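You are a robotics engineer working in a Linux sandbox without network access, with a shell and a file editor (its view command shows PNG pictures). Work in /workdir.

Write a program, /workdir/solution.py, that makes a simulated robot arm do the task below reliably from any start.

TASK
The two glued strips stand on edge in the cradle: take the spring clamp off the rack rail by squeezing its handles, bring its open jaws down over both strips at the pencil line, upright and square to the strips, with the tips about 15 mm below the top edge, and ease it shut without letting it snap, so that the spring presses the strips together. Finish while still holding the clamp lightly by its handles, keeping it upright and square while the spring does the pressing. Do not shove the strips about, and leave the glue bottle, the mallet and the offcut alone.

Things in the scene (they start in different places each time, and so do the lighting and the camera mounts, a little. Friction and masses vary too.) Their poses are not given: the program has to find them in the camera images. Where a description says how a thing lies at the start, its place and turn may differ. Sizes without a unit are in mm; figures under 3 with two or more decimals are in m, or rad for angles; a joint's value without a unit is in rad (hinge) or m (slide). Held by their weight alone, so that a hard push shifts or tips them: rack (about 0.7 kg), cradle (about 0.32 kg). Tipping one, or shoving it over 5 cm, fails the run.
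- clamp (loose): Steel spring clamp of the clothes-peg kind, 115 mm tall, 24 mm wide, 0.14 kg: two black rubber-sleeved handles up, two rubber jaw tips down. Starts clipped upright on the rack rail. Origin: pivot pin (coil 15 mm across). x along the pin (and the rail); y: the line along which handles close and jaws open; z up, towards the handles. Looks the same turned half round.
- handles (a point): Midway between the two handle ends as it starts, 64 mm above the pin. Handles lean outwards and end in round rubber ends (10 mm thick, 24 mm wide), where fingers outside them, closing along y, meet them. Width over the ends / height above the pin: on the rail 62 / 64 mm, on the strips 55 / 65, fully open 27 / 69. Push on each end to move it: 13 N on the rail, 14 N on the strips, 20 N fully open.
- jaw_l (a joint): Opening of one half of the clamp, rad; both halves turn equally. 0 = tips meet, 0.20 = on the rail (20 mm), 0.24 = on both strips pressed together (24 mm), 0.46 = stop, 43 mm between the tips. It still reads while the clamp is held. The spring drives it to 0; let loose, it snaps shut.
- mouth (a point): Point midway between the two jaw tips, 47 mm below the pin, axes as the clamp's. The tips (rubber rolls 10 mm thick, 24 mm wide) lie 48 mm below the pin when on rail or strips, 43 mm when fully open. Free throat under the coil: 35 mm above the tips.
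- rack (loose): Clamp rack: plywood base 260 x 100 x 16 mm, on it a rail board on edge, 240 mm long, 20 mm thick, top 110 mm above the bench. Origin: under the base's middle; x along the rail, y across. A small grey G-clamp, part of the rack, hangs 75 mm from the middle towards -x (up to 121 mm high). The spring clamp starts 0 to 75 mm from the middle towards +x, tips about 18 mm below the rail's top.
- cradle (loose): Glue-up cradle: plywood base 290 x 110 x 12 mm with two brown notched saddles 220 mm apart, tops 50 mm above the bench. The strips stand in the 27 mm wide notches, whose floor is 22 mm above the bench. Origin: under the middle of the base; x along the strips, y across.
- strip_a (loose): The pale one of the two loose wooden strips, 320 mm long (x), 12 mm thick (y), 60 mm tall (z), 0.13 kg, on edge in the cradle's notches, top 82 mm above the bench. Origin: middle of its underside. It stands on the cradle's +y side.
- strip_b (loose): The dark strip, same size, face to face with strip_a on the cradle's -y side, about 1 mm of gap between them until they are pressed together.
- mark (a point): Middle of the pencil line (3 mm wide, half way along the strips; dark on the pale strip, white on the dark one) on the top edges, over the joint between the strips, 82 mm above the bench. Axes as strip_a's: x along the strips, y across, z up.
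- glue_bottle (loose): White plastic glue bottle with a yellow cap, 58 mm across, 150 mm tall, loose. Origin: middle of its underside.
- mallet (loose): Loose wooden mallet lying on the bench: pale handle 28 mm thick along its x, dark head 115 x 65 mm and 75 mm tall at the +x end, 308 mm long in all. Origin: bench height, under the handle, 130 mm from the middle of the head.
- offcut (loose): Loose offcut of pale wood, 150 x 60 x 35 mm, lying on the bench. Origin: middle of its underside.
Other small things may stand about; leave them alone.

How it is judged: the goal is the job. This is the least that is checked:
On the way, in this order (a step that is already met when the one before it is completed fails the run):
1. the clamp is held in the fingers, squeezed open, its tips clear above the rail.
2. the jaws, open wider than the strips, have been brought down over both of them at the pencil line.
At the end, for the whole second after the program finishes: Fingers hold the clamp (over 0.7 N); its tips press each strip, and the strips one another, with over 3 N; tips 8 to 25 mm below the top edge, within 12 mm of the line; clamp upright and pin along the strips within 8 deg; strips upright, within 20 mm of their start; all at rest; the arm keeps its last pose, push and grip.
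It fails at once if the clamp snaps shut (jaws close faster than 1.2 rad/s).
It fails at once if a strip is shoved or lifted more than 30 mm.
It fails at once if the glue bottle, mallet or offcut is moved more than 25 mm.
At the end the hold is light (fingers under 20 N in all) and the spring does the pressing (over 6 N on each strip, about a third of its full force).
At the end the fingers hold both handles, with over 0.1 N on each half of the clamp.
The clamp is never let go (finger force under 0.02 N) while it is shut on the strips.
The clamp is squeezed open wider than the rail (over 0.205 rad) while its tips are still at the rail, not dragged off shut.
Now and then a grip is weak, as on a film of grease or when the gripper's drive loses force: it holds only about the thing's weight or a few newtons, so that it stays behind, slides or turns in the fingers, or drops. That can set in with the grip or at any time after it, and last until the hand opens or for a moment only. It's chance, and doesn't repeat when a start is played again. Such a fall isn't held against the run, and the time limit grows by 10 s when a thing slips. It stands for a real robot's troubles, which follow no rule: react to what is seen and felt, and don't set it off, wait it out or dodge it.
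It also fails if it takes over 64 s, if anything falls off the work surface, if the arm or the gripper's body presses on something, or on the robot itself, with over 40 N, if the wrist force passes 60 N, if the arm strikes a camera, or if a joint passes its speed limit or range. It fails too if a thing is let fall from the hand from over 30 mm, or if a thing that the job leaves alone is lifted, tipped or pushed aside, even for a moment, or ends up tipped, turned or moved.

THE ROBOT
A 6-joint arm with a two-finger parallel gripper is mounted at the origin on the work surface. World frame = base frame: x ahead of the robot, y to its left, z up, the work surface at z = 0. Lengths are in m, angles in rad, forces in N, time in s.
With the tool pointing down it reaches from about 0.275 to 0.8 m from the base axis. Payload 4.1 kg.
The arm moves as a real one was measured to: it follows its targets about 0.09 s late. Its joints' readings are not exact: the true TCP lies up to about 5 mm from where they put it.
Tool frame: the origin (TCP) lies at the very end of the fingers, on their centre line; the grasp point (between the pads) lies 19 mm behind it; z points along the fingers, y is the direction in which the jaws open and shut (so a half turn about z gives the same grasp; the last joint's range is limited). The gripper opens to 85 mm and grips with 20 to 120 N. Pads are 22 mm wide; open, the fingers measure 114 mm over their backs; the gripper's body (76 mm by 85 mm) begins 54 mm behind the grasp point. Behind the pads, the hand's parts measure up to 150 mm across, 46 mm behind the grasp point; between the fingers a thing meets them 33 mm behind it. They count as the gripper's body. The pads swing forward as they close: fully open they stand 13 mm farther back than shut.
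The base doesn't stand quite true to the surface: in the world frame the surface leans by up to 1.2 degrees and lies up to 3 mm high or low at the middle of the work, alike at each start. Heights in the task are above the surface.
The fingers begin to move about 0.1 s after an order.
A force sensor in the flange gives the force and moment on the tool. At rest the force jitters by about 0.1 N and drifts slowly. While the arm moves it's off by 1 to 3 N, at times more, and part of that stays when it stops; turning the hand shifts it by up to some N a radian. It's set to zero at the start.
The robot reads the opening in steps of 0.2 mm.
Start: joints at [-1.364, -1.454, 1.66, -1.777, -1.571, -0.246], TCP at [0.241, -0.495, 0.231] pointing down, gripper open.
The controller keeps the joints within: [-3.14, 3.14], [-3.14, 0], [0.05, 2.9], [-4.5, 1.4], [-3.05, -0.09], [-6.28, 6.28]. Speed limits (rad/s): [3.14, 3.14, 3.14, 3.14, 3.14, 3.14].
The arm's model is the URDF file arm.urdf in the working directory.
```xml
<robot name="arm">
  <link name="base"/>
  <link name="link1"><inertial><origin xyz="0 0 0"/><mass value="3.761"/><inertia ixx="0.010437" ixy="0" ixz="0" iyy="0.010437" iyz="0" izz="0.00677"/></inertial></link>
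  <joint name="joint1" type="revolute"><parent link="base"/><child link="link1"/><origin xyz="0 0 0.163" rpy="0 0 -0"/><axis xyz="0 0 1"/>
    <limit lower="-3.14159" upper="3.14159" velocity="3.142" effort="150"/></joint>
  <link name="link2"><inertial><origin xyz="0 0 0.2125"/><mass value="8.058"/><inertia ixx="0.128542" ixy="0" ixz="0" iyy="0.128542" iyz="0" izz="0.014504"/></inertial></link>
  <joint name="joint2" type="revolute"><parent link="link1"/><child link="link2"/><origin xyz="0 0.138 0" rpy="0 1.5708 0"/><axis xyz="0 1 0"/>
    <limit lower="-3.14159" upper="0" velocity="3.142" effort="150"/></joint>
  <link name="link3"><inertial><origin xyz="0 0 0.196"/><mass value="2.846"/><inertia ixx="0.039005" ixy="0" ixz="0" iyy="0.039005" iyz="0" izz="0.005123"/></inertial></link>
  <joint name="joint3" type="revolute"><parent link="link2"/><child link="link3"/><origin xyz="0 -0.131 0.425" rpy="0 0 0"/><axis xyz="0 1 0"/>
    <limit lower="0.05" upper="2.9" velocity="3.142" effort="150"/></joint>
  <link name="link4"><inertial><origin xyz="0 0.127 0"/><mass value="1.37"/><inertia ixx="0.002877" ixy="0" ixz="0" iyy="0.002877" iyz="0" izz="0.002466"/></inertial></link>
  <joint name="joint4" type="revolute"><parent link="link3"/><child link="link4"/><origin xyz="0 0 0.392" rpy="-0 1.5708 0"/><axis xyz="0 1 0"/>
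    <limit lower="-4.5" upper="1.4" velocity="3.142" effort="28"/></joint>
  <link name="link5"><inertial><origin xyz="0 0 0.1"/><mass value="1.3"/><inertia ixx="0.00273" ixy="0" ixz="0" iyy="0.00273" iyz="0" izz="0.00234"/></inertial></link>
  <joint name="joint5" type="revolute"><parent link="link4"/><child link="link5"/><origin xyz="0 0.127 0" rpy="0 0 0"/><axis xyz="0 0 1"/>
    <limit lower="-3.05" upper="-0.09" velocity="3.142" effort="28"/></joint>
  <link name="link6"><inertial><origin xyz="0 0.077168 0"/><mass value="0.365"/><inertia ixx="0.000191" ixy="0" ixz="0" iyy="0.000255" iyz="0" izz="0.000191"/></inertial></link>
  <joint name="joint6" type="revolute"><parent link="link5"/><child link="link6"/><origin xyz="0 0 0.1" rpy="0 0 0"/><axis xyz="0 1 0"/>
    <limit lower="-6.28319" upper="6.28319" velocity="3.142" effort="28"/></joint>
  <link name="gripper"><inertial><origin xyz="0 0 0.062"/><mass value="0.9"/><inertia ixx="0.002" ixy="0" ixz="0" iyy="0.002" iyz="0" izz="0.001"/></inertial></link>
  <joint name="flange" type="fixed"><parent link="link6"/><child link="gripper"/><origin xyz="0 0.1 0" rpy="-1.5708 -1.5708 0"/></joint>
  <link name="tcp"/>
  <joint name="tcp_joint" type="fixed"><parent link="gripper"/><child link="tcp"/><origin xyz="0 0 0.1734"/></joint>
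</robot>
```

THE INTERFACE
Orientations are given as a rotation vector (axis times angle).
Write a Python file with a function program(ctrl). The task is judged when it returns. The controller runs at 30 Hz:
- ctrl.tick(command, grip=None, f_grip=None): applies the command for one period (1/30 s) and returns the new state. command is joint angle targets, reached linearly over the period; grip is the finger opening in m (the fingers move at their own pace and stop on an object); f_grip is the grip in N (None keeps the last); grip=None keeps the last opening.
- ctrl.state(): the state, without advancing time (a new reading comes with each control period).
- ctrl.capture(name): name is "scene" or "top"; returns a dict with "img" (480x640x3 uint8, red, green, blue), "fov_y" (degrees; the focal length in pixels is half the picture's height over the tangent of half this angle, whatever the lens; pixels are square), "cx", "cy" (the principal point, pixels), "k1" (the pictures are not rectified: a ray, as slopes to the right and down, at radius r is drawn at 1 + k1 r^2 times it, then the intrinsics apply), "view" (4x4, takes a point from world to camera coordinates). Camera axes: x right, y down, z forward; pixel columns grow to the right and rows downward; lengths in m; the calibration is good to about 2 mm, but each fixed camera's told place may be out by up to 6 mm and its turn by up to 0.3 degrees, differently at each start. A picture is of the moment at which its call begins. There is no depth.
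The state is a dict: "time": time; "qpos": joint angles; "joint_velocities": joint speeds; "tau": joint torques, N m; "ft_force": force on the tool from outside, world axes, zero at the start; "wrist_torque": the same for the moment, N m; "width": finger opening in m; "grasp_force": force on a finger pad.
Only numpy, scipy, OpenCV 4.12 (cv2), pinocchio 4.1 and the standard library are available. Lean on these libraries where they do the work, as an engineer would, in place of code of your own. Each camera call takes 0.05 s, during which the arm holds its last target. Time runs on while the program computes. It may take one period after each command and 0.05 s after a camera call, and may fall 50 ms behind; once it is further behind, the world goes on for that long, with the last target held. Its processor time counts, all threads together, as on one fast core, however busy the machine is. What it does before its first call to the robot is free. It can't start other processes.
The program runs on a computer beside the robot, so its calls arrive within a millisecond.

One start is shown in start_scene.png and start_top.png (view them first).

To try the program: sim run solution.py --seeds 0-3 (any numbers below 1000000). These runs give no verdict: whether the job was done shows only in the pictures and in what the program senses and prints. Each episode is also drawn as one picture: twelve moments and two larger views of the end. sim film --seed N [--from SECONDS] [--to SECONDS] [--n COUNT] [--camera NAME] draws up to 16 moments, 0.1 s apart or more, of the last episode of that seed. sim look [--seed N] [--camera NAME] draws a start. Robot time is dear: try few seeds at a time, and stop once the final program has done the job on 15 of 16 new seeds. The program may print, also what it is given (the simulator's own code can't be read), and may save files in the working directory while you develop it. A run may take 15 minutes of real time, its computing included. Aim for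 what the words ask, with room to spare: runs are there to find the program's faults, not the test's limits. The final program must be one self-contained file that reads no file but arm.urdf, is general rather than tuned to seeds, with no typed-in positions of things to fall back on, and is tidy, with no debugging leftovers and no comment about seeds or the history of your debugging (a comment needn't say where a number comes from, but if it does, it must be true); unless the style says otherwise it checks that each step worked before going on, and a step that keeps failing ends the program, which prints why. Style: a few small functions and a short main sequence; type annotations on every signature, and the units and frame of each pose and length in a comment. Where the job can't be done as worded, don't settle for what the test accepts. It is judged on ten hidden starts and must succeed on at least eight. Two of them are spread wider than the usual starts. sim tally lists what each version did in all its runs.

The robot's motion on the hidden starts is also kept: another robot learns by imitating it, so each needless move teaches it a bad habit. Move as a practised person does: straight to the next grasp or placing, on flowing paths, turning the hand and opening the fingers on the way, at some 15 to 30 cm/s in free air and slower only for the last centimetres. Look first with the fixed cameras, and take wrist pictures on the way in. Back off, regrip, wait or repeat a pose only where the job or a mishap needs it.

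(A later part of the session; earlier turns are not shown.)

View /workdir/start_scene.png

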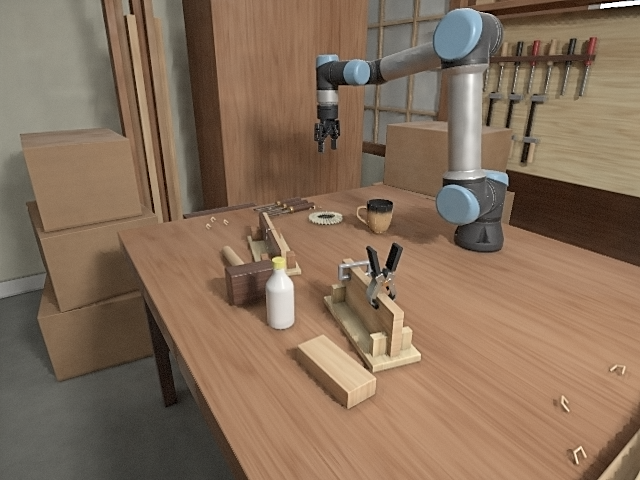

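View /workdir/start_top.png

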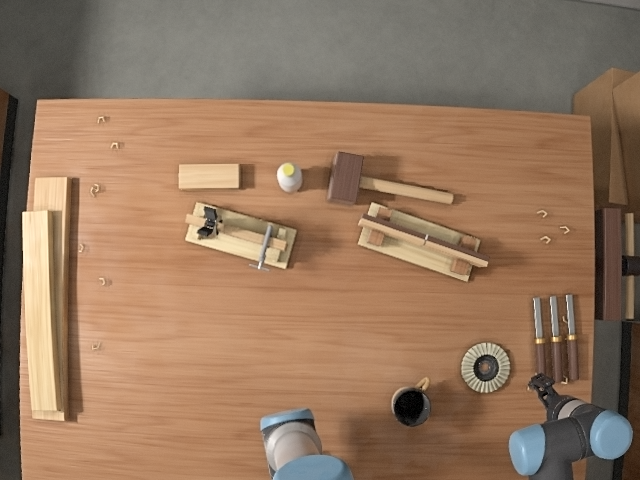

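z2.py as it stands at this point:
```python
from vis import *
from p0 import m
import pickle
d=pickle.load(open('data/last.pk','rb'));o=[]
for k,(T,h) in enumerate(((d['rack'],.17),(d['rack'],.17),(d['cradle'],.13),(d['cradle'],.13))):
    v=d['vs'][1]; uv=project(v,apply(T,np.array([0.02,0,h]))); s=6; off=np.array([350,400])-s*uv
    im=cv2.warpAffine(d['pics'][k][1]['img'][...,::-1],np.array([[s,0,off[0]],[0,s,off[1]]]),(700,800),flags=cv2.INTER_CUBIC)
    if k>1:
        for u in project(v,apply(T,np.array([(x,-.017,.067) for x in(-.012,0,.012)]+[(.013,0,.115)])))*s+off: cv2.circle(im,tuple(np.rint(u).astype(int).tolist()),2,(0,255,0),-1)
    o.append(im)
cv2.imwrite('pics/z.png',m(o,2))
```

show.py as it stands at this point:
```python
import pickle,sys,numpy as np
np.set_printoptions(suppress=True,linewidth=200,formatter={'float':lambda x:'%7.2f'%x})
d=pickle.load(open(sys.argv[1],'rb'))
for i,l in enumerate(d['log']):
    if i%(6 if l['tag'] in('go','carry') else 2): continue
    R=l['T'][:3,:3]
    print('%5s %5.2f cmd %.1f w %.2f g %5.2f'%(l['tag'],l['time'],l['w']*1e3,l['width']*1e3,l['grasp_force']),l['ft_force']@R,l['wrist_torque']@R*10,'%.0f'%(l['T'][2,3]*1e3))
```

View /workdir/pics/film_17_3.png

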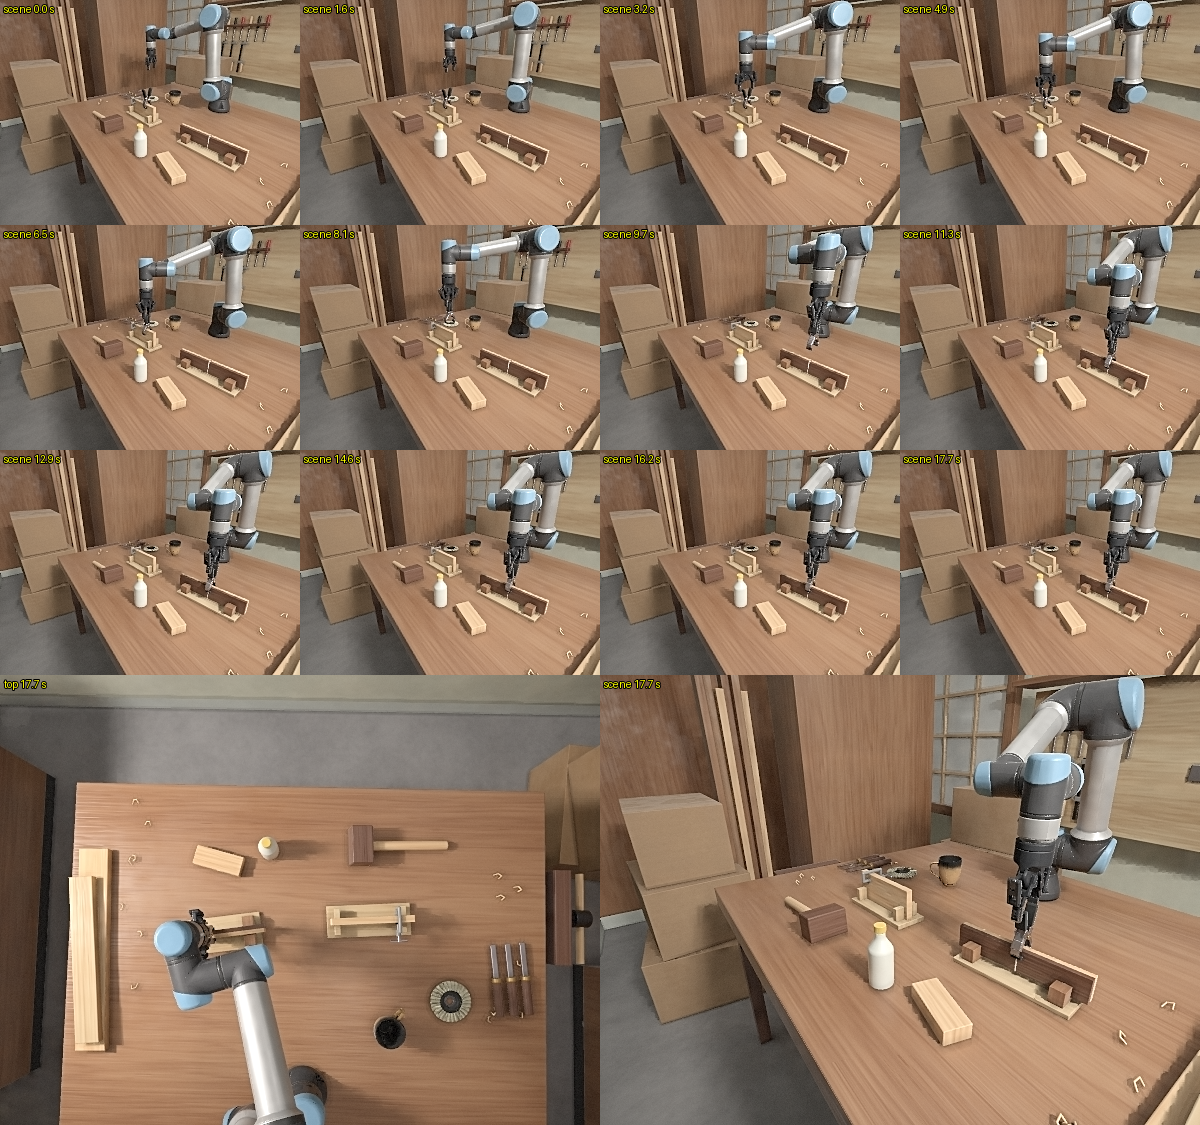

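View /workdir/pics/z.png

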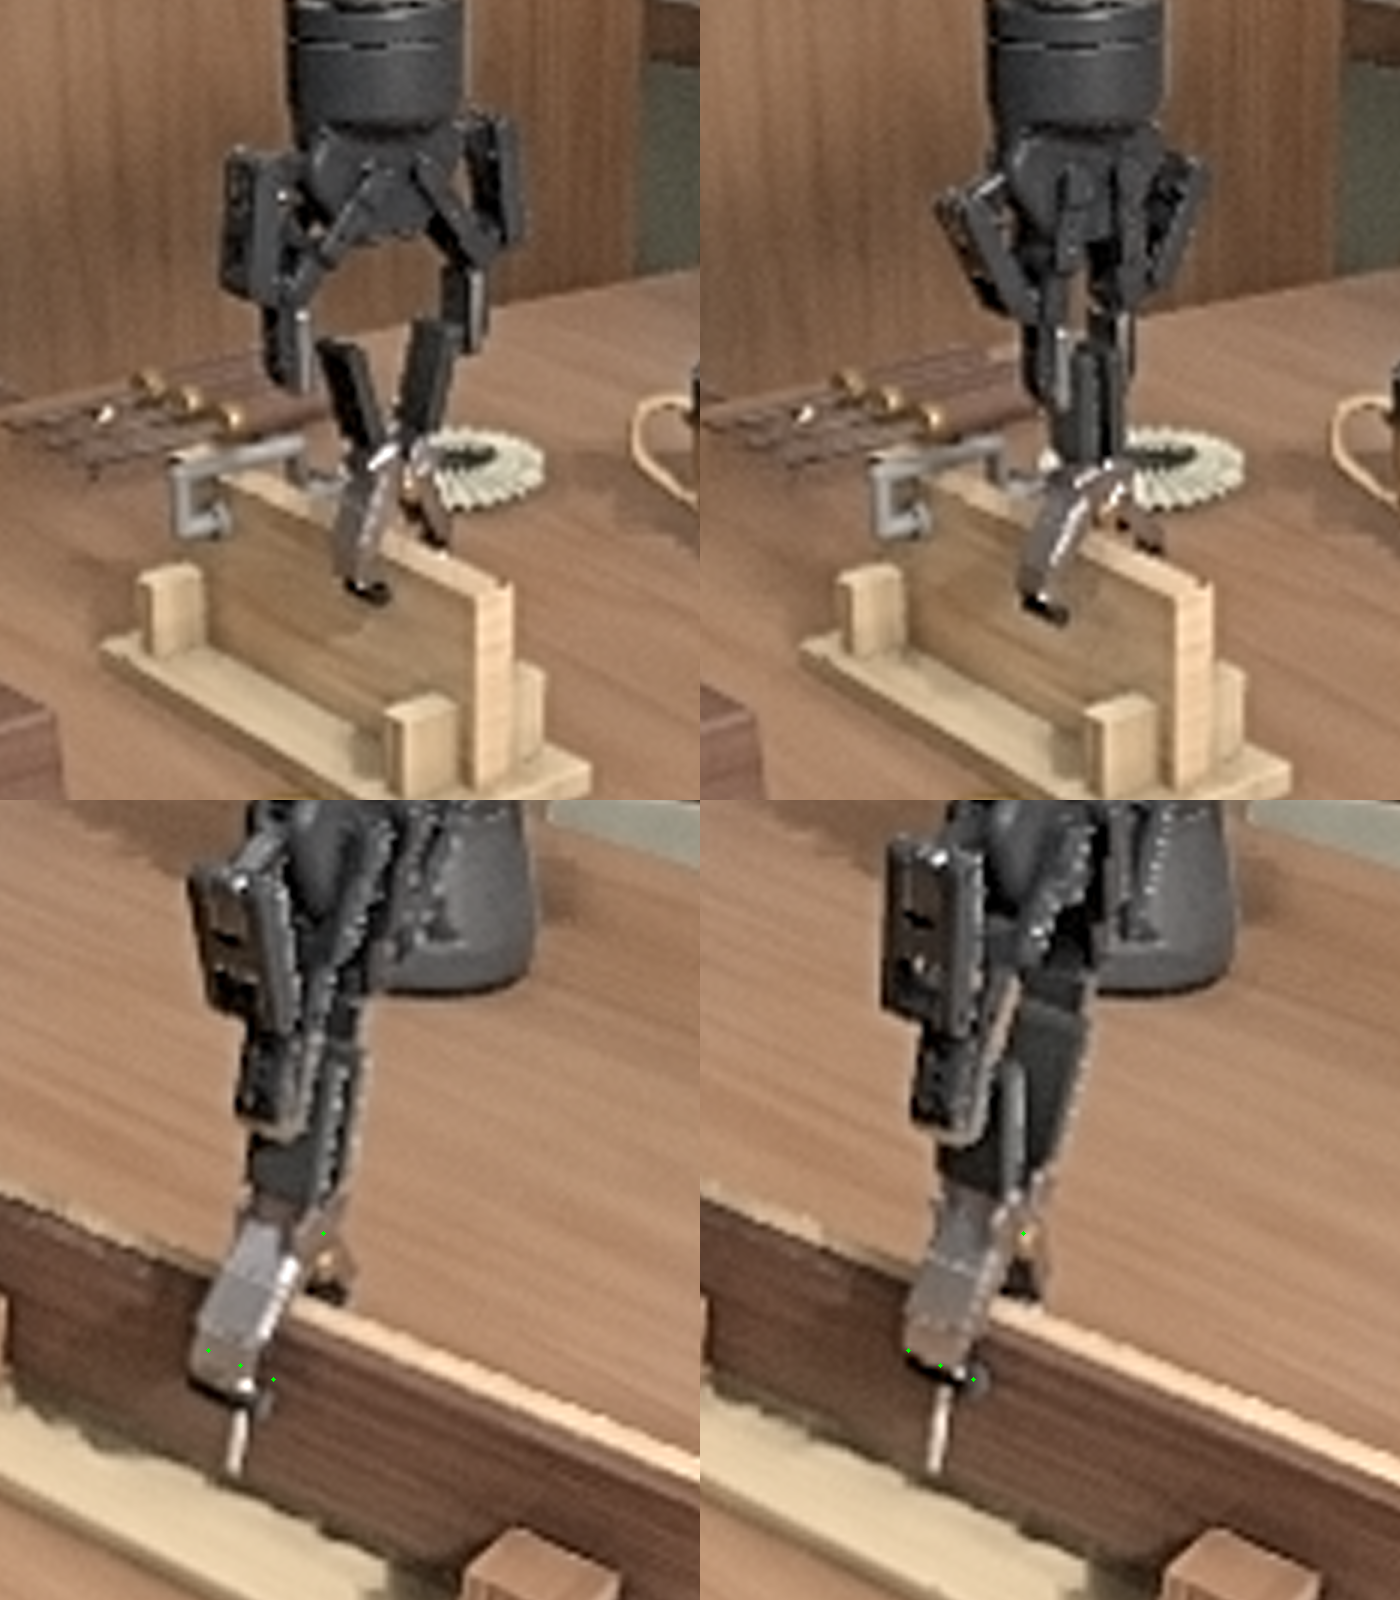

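```bash
cd /workdir; cat > solution.py <<'E'
"""Take the spring clamp off its rack and ease it shut on the two strips at the pencil line.

Units are m, rad, N and s. A pose is a 4x4 matrix, in the world (base) frame unless said otherwise.
"""
from typing import Any, Iterator

import cv2
import numpy as np
import pinocchio as pin
from numpy.typing import ArrayLike
from scipy.optimize import least_squares

Array = np.ndarray
Camera = dict[str, Any]  # a picture with its calibration, as from ctrl.capture

# Shapes as boxes [box, xyz, low/high], each in its own thing's frame; written in mm, kept in m.
RACK = np.reshape([(-130, 130, -50, 50, 0, 16), (-120, 120, -10, 10, 16, 110)]
                  + [(x - 9, x + 9, y - 15, y + 15, 16, 52) for x in (-102, 102) for y in (-25, 25)],
                  (-1, 3, 2)) / 1000
CRADLE = np.reshape([(-145, 145, -55, 55, 0, 12), (-160, 160, -12.5, 0, 22, 82), (-160, 160, 0, 12.5, 22, 82)]
                    + [(x - 17, x + 17, y - 16, y + 16, 12, 50) for x in (-110, 110) for y in (-29, 29)],
                    (-1, 3, 2)) / 1000
RAIL_HANDLES_Z = 0.204   # m above the bench: the handle ends, clamp on the rail
STRIP_HANDLES_Z = 0.180  # m above the bench: the handle ends, tips 15 mm below the strips' top edge
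GRIP_DEPTH = 0.021       # m from the finger ends back to where the handle ends meet the pads
OPEN, ON_RAIL, ON_STRIPS, SQUEEZED = 0.085, 0.0625, 0.056, 0.025  # finger openings, m
GRIP_FORCE, LIGHT_HOLD = 32.0, 5.0  # N on each pad
DT = 1 / 30  # control period, s


class Failure(Exception):
    """A step that could not be done."""


# ---------------------------------------------------------------- geometry

def pose(xyz: ArrayLike, rotvec: ArrayLike = (0, 0, 0)) -> Array:
    """Pose from a position (m) and a rotation vector (rad)."""
    return pin.SE3(pin.exp3(np.array(rotvec, float)), np.array(xyz, float)).homogeneous


def apply(frame: Array, points: Array) -> Array:
    """Points (m) given in a frame, expressed in that frame's parent."""
    return points @ frame[:3, :3].T + frame[:3, 3]


def gap(start: Array, end: Array) -> Array:
    """Shift (m) and turn (rad), world axes, from one pose to another."""
    return np.r_[end[:3, 3] - start[:3, 3], pin.log3(end[:3, :3] @ start[:3, :3].T)]


def moved(start: Array, change: Array) -> Array:
    """A pose after a shift (m) and a turn (rad) about its own origin, world axes."""
    return pose(start[:3, 3] + change[:3], change[3:]) @ pose(-start[:3, 3]) @ start


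def above(tcp: Array, height: float) -> Array:
    """A TCP pose drawn back along the fingers by height (m)."""
    return tcp @ pose((0, 0, -height))


def swing(width: float) -> float:
    """How far (m) the finger ends stand behind the TCP at an opening (m)."""
    return 0.057 - np.sqrt(0.057 ** 2 - (width / 2 - 0.0055) ** 2)


def hand_pose(handles: Array, width: float, near: Array) -> Array:
    """TCP pose that holds the handles at an opening (m); of the two, the one turned most like near."""
    options = [above(handles @ pose((0, 0, 0), flip), -GRIP_DEPTH - swing(width))
               for flip in ((np.pi, 0, 0), (0, np.pi, 0))]
    return min(options, key=lambda option: np.linalg.norm(gap(near, option)[3:]))


# ---------------------------------------------------------------- seeing

def project(cam: Camera, points: Array) -> Array:
    """Pixels (column, row) of world points (m)."""
    local = apply(np.asarray(cam["view"]), points)
    slope = local[..., :2] / local[..., 2:]
    focal = cam["img"].shape[0] / 2 / np.tan(np.radians(cam["fov_y"]) / 2)
    return focal * slope * (1 + cam["k1"] * (slope ** 2).sum(-1, keepdims=True)) + (cam["cx"], cam["cy"])


def sample(image: Array, pixels: Array) -> Array:
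    """Image values at a 2-D array of pixel positions."""
    return cv2.remap(np.float32(image), np.float32(pixels), None, cv2.INTER_LINEAR, borderMode=cv2.BORDER_REPLICATE)


def spot_bases(top: Camera) -> Array:
    """Rough x, y (m, world) and yaw (rad) of the rack, then of the cradle, found by hue from above:
    plywood is yellower than the bench, and the dark strip is redder than the pale one."""
    cell = 0.005  # m
    x, y = np.mgrid[0.15:0.9:cell, -0.65:0.65:cell]  # the bench within reach, m, world
    u, v = np.mgrid[-35:36, -35:36] * cell
    yaws = np.radians(np.arange(0, 180, 3))
    hue = (cv2.cvtColor(cv2.GaussianBlur(np.float32(top["img"]), (0, 0), 0.8), cv2.COLOR_RGB2HSV)[..., 0] + 180) % 360
    plans = np.array([sample(hue, project(top, np.dstack([x, y, np.full_like(x, z)]))) for z in (0.014, 0.082)])
    plans -= np.median(plans)
    plans /= np.median(plans[(plans > 3) & (plans < 30)])
    base_plan, strip_plan = plans[0].clip(0, 1), plans[1].clip(-1, 1)

    def patch(yaw: float, half_x: float, half_y: float, side: float = 0.0) -> Array:
        along, across = u * np.cos(yaw) + v * np.sin(yaw), v * np.cos(yaw) - u * np.sin(yaw)
        return np.clip(0.5 + np.minimum(half_x - abs(along), half_y - abs(across - side)) / cell, 0, 1)

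    def contrast(plan: Array, plus: Array, minus: Array) -> Array:
        return cv2.filter2D(plan, -1, np.float32(plus / plus.sum() - minus / minus.sum()))

    def outline(yaw: float, shape: Array) -> Array:
        inner, edge, outer = (patch(yaw, *shape[0, :2, 1] + margin) for margin in (-0.012, 0, 0.012))
        return contrast(base_plan, edge - inner, outer - edge)

    def best(score: Array, least: float, name: str) -> Array:
        if not score.max() > least:
            raise Failure(f"the {name} is not to be seen")
        k, i, j = np.unravel_index(score.argmax(), score.shape)
        return np.array([x[i, j], y[i, j], yaws[k]])

    stripe = np.abs([contrast(strip_plan, patch(a, 0.16, 0.006, 0.007), patch(a, 0.16, 0.006, -0.007)) for a in yaws])
    cradle = best(stripe * [outline(a, CRADLE) for a in yaws], 0.08, "cradle")
    elsewhere = np.hypot(x - cradle[0], y - cradle[1]) > 0.1
    return np.r_[best(elsewhere * [outline(a, RACK) for a in yaws], 0.3, "rack"), cradle]


def visible_edges(shape: Array, eye: Array) -> tuple[Array, Array]:
    """Points on a shape's top and upright edges that show from eye, and their directions (m, shape frame)."""
    points, directions = [], []
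    for (x0, x1), (y0, y1), (z0, z1) in shape:
        ring = np.array([(x0, y0, z1), (x1, y0, z1), (x1, y1, z1), (x0, y1, z1)])
        for a, b in [*zip(ring, np.roll(ring, 1, 0)), *zip(ring, ring - (0, 0, z1 - z0))]:
            length = np.linalg.norm(b - a)
            count = int(np.clip(length / 0.005, 2, 24))
            points.append(a + np.outer((np.arange(count) + 0.5) / count, b - a))
            directions.append(np.tile((b - a) / length, (count, 1)))
    points, directions = np.vstack(points), np.vstack(directions)
    crossing = (shape + (3e-4, -3e-4) - points[:, None, :, None]) / (eye - points)[:, None, :, None]
    hidden = (crossing.min(3).max(2).clip(0) < crossing.max(3).min(2)).any(1)
    return points[~hidden], directions[~hidden]


def match_edges(cam: Camera, shape: Array, place: Array, slack: float) -> tuple[Array, Array, Array]:
    """Edge points (m, shape frame), the pixels where they are seen, and their pixel normals weighted by
    clearness. The shape may show up to slack pixels away from where its pose, place, puts it."""
    points, directions = visible_edges(shape, np.linalg.inv(cam["view"] @ place)[:3, 3])
    pixels = project(cam, apply(place, points))
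    along = project(cam, apply(place, points + 0.01 * directions)) - pixels
    size = np.linalg.norm(along, axis=1)
    keep = size > 1.5
    points, pixels, normals = points[keep], pixels[keep], along[keep, ::-1] * (1, -1) / size[keep, None]
    reach = np.arange(-56, 57) / 4  # pixels along each normal
    near, far = (np.log(20 + sample(cam["img"], pixels[:, None] + (reach[:, None] + side) * normals[:, None]))
                 for side in (-0.7, 0.7))
    shade = (far - near).mean(2, keepdims=True)
    strength = np.linalg.norm(shade + 6 * (far - near - shade), axis=2)  # colour counts more than shade
    shifts = np.mgrid[-slack:slack + 0.1:0.5, -slack:slack + 0.1:0.5].reshape(2, -1).T @ normals.T
    scores = np.sqrt(strength)[np.arange(len(points)), np.rint(4 * (shifts - reach[0])).astype(int)].sum(1)
    strength *= np.exp(-0.5 * ((reach - shifts[scores.argmax(), :, None]) / 1.5) ** 2)
    clearness = np.minimum(strength.max(1, keepdims=True) / 0.4, 1)
    return points, pixels + normals * reach[strength.argmax(1), None], normals * clearness


def survey(cams: list[Camera]) -> tuple[list[Array], list[Camera]]:
    """Poses of the rack and the cradle, and the cameras (top first) with their calibration refined.
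    Both shapes, the bench's height and lean and the cameras' errors are fitted to the edges together."""
    start = np.r_[spot_bases(cams[0]), np.zeros(15)]
    spread = np.array([1.0] * 6 + [0.003, 0.012, 0.012] + ([0.003] * 3 + [0.0025] * 3) * 2)  # m and rad
    middle = np.r_[(start[:2] + start[3:5]) / 2, 0]

    def unpack(guess: Array) -> tuple[list[Array], list[Camera]]:
        bench = pose(middle + (0, 0, guess[6]), (*guess[7:9], 0)) @ pose(-middle)
        return ([bench @ pose((x, y, 0), (0, 0, yaw)) for x, y, yaw in guess[:6].reshape(2, 3)],
                [{**cam, "view": pose(*error) @ cam["view"]} for cam, error in zip(cams, guess[9:].reshape(2, 2, 3))])

    def sightings(guess: Array) -> list[tuple[Camera, Array, Array]]:
        places, views = unpack(guess)
        return [(cam, shape, place) for cam in views for shape, place in zip((RACK, CRADLE), places)]

    def misfit(guess: Array) -> Array:
        errors = np.concatenate([((project(cam, apply(place, points)) - pixels) * normals).sum(1)
                                 for (cam, _, place), (points, pixels, normals) in zip(sightings(guess), matches)])
        return np.r_[0.4 * np.arcsinh(errors / 0.4), (guess - start) / spread]

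    fitted = start
    for slack in (9, 2, 0, 0):
        matches = [match_edges(*sighting, slack) for sighting in sightings(fitted)]
        fitted = least_squares(misfit, fitted, method="lm", ftol=1e-3, x_scale=0.003).x
    return unpack(fitted)


def find_band(cam: Camera, place: Array, section: Array, span: float, width: float, sign: int) -> tuple[float, float]:
    """Where along x (m, within span of the origin of place) a bright (sign 1) or dark (-1) band of a
    width (m) crosses the section's y, z points (m, frame of place), and its relative contrast."""
    cell = 0.0005  # m
    xs = np.arange(-span, span, cell)
    points = np.array([[(x, y, z) for y, z in section] for x in xs])
    red = sample(cam["img"][..., 0], project(cam, apply(place, points))).mean(1)
    count = round(width / cell) + 1
    band = np.convolve(sign * (red / np.median(red) - 1), np.ones(count) / count, "same")
    return xs[band.argmax()], band.max()


def find_handles(top: Camera, rack: Array) -> Array:
    """Pose of the point between the handle ends of the clamp on the rail."""
    sleeve = np.linspace((0.016, 0.177), (0.026, 0.207), 8)  # y, z along one handle, m, rack frame
    x, contrast = find_band(top, rack, np.vstack([sleeve, sleeve * (-1, 1)]), 0.11, 0.024, -1)
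    if contrast < 0.3:
        raise Failure("the clamp is not to be seen on the rail")
    return rack @ pose((x, 0, RAIL_HANDLES_Z))


def find_seat(top: Camera, cradle: Array) -> Array:
    """Pose that the point between the handle ends has when the clamp sits at the pencil line."""
    lines = [find_band(top, cradle, np.linspace((side * 0.004, 0.082), (side * 0.01, 0.082), 4), 0.03, 0.003, 1)
             for side in (-1, 1)]
    x, contrast = max(lines, key=lambda line: line[1])
    if contrast < 0.1:
        raise Failure("the pencil line is not to be seen")
    return cradle @ pose((x, 0, STRIP_HANDLES_Z))


# ---------------------------------------------------------------- moving

class Arm:
    """The robot, commanded by TCP pose (world) and finger opening (m)."""

    def __init__(self, ctrl: Any) -> None:
        self.model = pin.buildModelFromUrdf("arm.urdf")
        self.data, self.frame = self.model.createData(), self.model.getFrameId("tcp")
        self.ctrl, self.states = ctrl, [ctrl.state()]
        self.joints = np.array(self.read("qpos"))
        self.tcp, self.opening = self.forward(), OPEN

    def read(self, name: str, periods: int = 1) -> Any:
        """A sensor reading, averaged over the last periods."""
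        return np.mean([state[name] for state in self.states[-periods:]], axis=0)

    def forward(self) -> Array:
        """TCP pose at the commanded joint angles."""
        pin.framesForwardKinematics(self.model, self.data, self.joints)
        return self.data.oMf[self.frame].homogeneous

    def step(self, tcp: Array, opening: float) -> None:
        """Command a nearby TCP pose and a finger opening (m) for one period."""
        for _ in range(3):
            jacobian = pin.computeFrameJacobian(self.model, self.data, self.joints, self.frame, pin.LOCAL_WORLD_ALIGNED)
            self.joints = self.joints + np.linalg.solve(jacobian, gap(self.forward(), tcp))
        self.tcp, self.opening = tcp, opening
        self.states.append(self.ctrl.tick(self.joints, grip=opening, f_grip=GRIP_FORCE))

    def work_fingers(self, opening: float, sideways: float = 0.0) -> None:
        """One period at a new opening (m), keeping the pads' height and shifting (m) along the tool's y."""
        self.step(self.tcp @ pose((0, sideways, swing(opening) - swing(self.opening))), opening)

    def side_push(self, periods: int = 1) -> float:
        """Wrist moment (N m) that a push on the fingers along the tool's +y makes."""
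        return -self.read("wrist_torque", periods) @ self.tcp[:3, 0]


def path(start: Array, legs: list[tuple[Array, float, float]]) -> Iterator[Array]:
    """TCP poses, one a period, along overlapping minimum-jerk legs (end pose, start time, duration)."""
    ends, begins, durations = (np.array(column) for column in zip(*legs))
    changes = np.array([gap(a, b) for a, b in zip([start, *ends], ends)])
    for time in np.arange(DT, max(begins + durations) + DT, DT):
        s = np.clip((time - begins) / durations, 0, 1)
        yield moved(start, s ** 3 * (10 - 15 * s + 6 * s ** 2) @ changes)


def travel_time(start: Array, end: Array) -> float:
    """Time (s) for a move through free air between two TCP poses."""
    change = gap(start, end)
    return 0.6 + max(np.linalg.norm(change[:3]) / 0.25, np.linalg.norm(change[3:]) / 1.2)


# ---------------------------------------------------------------- the job

def reach(arm: Arm, grasp: Array) -> None:
    """Sweep over the clamp and come down around its handles, to the TCP pose grasp."""
    time = travel_time(arm.tcp, grasp)
    over = above(grasp, 0.075)
    risen = above(arm.tcp, over[2, 3] - arm.tcp[2, 3])
    for tcp in path(arm.tcp, [(risen, 0, time / 2), (over, 0, time), (grasp, 0.9 * time - 0.4, 1.0)]):
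        arm.step(tcp, OPEN)


def squeeze(arm: Arm) -> bool:
    """Close on the handles, centring the hand once a pad touches; true if the clamp opened fully."""
    off_centre = None  # m along the tool's y
    while arm.opening > SQUEEZED - 0.005:
        width, force = arm.read("width"), arm.read("grasp_force")
        if force < 0.1:
            unloaded = arm.side_push(3)
        elif off_centre is None:
            off_centre = np.sign(arm.side_push() - unloaded) * max(width - ON_RAIL, 0) / 2
        shift = np.clip(off_centre or 0, -0.0012, 0.0012)
        if off_centre:
            off_centre -= shift
        arm.work_fingers(arm.opening - (0.035 if force < 10 else 0.055) * DT, shift)
    for _ in range(4):
        arm.work_fingers(arm.opening)
    return holds_open(arm)


def holds_open(arm: Arm) -> bool:
    """Whether the fingers have the clamp squeezed fully open."""
    return arm.read("width") < SQUEEZED + 0.006 and arm.read("grasp_force") > 12


def carry(arm: Arm, place: Array) -> None:
    """Lift the open clamp off the rail and bring it down over the strips, to the TCP pose place."""
    time = travel_time(arm.tcp, place)
    legs = [(above(arm.tcp, 0.08), 0, 1.0), (above(place, 0.1), 0.35, time), (place, 0.9 * time - 0.25, 1.4)]
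    for tcp in path(arm.tcp, legs):
        arm.step(tcp, arm.opening)
        if not holds_open(arm):
            raise Failure("the clamp slipped")


def ease_shut(arm: Arm) -> bool:
    """Let the spring close the jaws until the hold is light, giving way sideways; true if it is on both strips."""
    for _ in range(4):
        arm.work_fingers(arm.opening + 0.001)
    unloaded = arm.side_push(3)
    for _ in range(150):
        width, excess = arm.read("width"), arm.read("grasp_force") - LIGHT_HOLD
        if width > ON_STRIPS + 0.005 or (excess < 1 and arm.opening > ON_STRIPS - 0.003):
            break
        wanted = max(ON_STRIPS - 0.006, width + excess / 7000 + 0.0001)
        push = arm.side_push() - unloaded
        give = np.clip(0.015 * (push - np.clip(push, -0.02, 0.02)), -0.015, 0.015) * DT
        arm.work_fingers(np.clip(wanted, arm.opening, arm.opening + 0.03 * DT), give)
    for _ in range(6):
        arm.work_fingers(arm.opening)
    return abs(arm.read("width") - ON_STRIPS) < 0.004 and 1 < arm.read("grasp_force") < 8


def program(ctrl: Any) -> None:
    """Look, take the clamp, carry it over and ease it shut."""
    cv2.setNumThreads(1)
    arm = Arm(ctrl)
    try:
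        (rack, cradle), (top, scene) = survey([ctrl.capture("top"), ctrl.capture("scene")])
        grasp = hand_pose(find_handles(top, rack), OPEN, arm.tcp)
        seat = find_seat(top, cradle)
        reach(arm, grasp)
        if not squeeze(arm):
            raise Failure("the clamp does not open")
        felt = grasp[:3, 1] * (gap(grasp, arm.tcp)[:3] @ grasp[:3, 1])
        ctrl.capture("scene")
        carry(arm, pose(felt) @ hand_pose(seat, arm.opening, grasp))
        ctrl.capture("scene")
        if not ease_shut(arm):
            raise Failure("the clamp is not on the strips")
    except Failure as reason:
        print(f"Stopped: {reason}.")
E
cat > wrap.py <<'E'

_program=program
def program(ctrl):
    import pickle,traceback,time as _t
    class P:
        log=[];pics=[]
        def state(s): return ctrl.state()
        def capture(s,n):
            c=ctrl.capture(n); s.pics.append((n,len(s.log),c)); return c
        def tick(s,q,grip=None,f_grip=None):
            st=ctrl.tick(q,grip=grip,f_grip=f_grip); s.log.append(dict(st,w=grip,T=A[0].tcp,tag=TAG[-1])); return st
    A=[];TAG=['main'];RES=[];g=globals();p=P()
    init=Arm.__init__
    def ini(s,c): A.append(s); init(s,c)
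    Arm.__init__=ini
    def hook(n):
        f=g[n]
        def w(*a,**k):
            TAG.append(n)
            try: r=f(*a,**k)
            finally: TAG.pop()
            RES.append((n,r)); return r
        g[n]=w
    for n in 'survey find_handles find_seat reach squeeze carry ease_shut see_slide let_go'.split():
        if n in g: hook(n)
    def save():
        pickle.dump(dict(log=p.log,pics=p.pics,res=RES),open('data/last.pk','wb'))
    try:
        _program(p); s=ctrl.state()
        L=lambda t:[l for l in p.log if l['tag']==t]
        sh=lambda t:(1e3*gap(L(t)[0]['T'],L(t)[-1]['T'])[:3]@L(t)[0]['T'][:3,1]) if L(t) else np.nan
        e=L('ease_shut') or p.log; R=e[-1]['T'][:3,:3]
        df=lambda k:(np.mean([l[k] for l in e[-5:]],0)-np.mean([l[k] for l in e[3:9]],0))@R
        print('t %.1f w %.1f g %.1f felt %.1f give %.1f dF'%(s['time'],s['width']*1e3,s['grasp_force'],sh('squeeze'),sh('ease_shut')),df('ft_force').round(1),df('wrist_torque').round(2),'carry g %.2f..%.2f'%(min([l['grasp_force'] for l in L('carry')]+[99]),max([l['grasp_force'] for l in L('carry')]+[0])),[np.round(r,4) for n,r in RES if n=='see_slide'])
        p.capture('scene'); p.capture('top')
    finally: save()
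E
cat > go.sh <<'E'
cd /workdir; cat solution.py ${INJ:-/dev/null} wrap.py > dev.py; mkdir -p runs
for s in "$@"; do rm -f data/last.pk; sim run dev.py --seeds $s | grep -v '^1 run\|printed:' | sed 's/(forces smoothed.*limit)//' | tr '\n' ' ' | tr -s ' '; echo; cp data/last.pk runs/${PRE:-r}$s.pk; done
E
sed -i "s/('go','carry')/('reach','carry')/" show.py
bash go.sh 0 1 2 4 6 8
```

```text
seed 0: ran (12.95 s, 0.55 s of it while the program computed) peaks : {'wrist_N': 2.82, 'joint_speed': 0.46} t 11.6 w 56.2 g 4.6 felt 4.4 give -1.2 dF [-0.6 0.7 1.6] [-0.02 -0.02 -0.01] carry g 33.27..33.27 [] seed 0 drawn, picture: /workdir/pics/film_18_0.png 
seed 1: ran (12.02 s, 0.53 s of it while the program computed) peaks : {'wrist_N': 2.72, 'joint_speed': 0.31} t 10.6 w 56.2 g 4.6 felt 0.2 give 0.0 dF [ 0. -0.6 1.3] [ 0.03 -0. -0.01] carry g 32.84..32.85 [] seed 1 drawn, picture: /workdir/pics/film_19_1.png 
seed 2: ran (14.06 s, 0.59 s of it while the program computed) peaks : {'wrist_N': 2.39, 'joint_speed': 0.44} t 12.7 w 56.2 g 4.5 felt 4.4 give -2.0 dF [-0. 0. 1.] [-0.02 0. 0.01] carry g 32.82..32.83 [] seed 2 drawn, picture: /workdir/pics/film_20_2.png 
seed 4: ran (13.72 s, 0.53 s of it while the program computed) peaks : {'wrist_N': 2.79, 'joint_speed': 0.4} t 12.3 w 56.2 g 5.0 felt -0.8 give -0.5 dF [-1. -0.3 1.7] [ 0.04 -0.02 -0. ] carry g 32.80..32.80 [] seed 4 drawn, picture: /workdir/pics/film_21_4.png 
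seed 6: ran (13.82 s, 0.49 s of it while the program computed) peaks : {'wrist_N': 2.64, 'joint_speed': 0.46} t 12.4 w 56.2 g 4.6 felt 5.5 give -0.6 dF [ 0.1 -0.3 1.6] [0.02 0.02 0.01] carry g 33.34..33.35 [] seed 6 drawn, picture: /workdir/pics/film_22_6.png 
seed 8: ran (13.82 s, 0.52 s of it while the program computed) peaks : {'wrist_N': 2.58, 'joint_speed': 0.39} t 12.4 w 56.2 g 4.9 felt 4.9 give -0.7 dF [0.1 0.3 1.6] [0.01 0. 0.01] carry g 33.41..33.41 [] seed 8 drawn, picture: /workdir/pics/film_23_8.png
```

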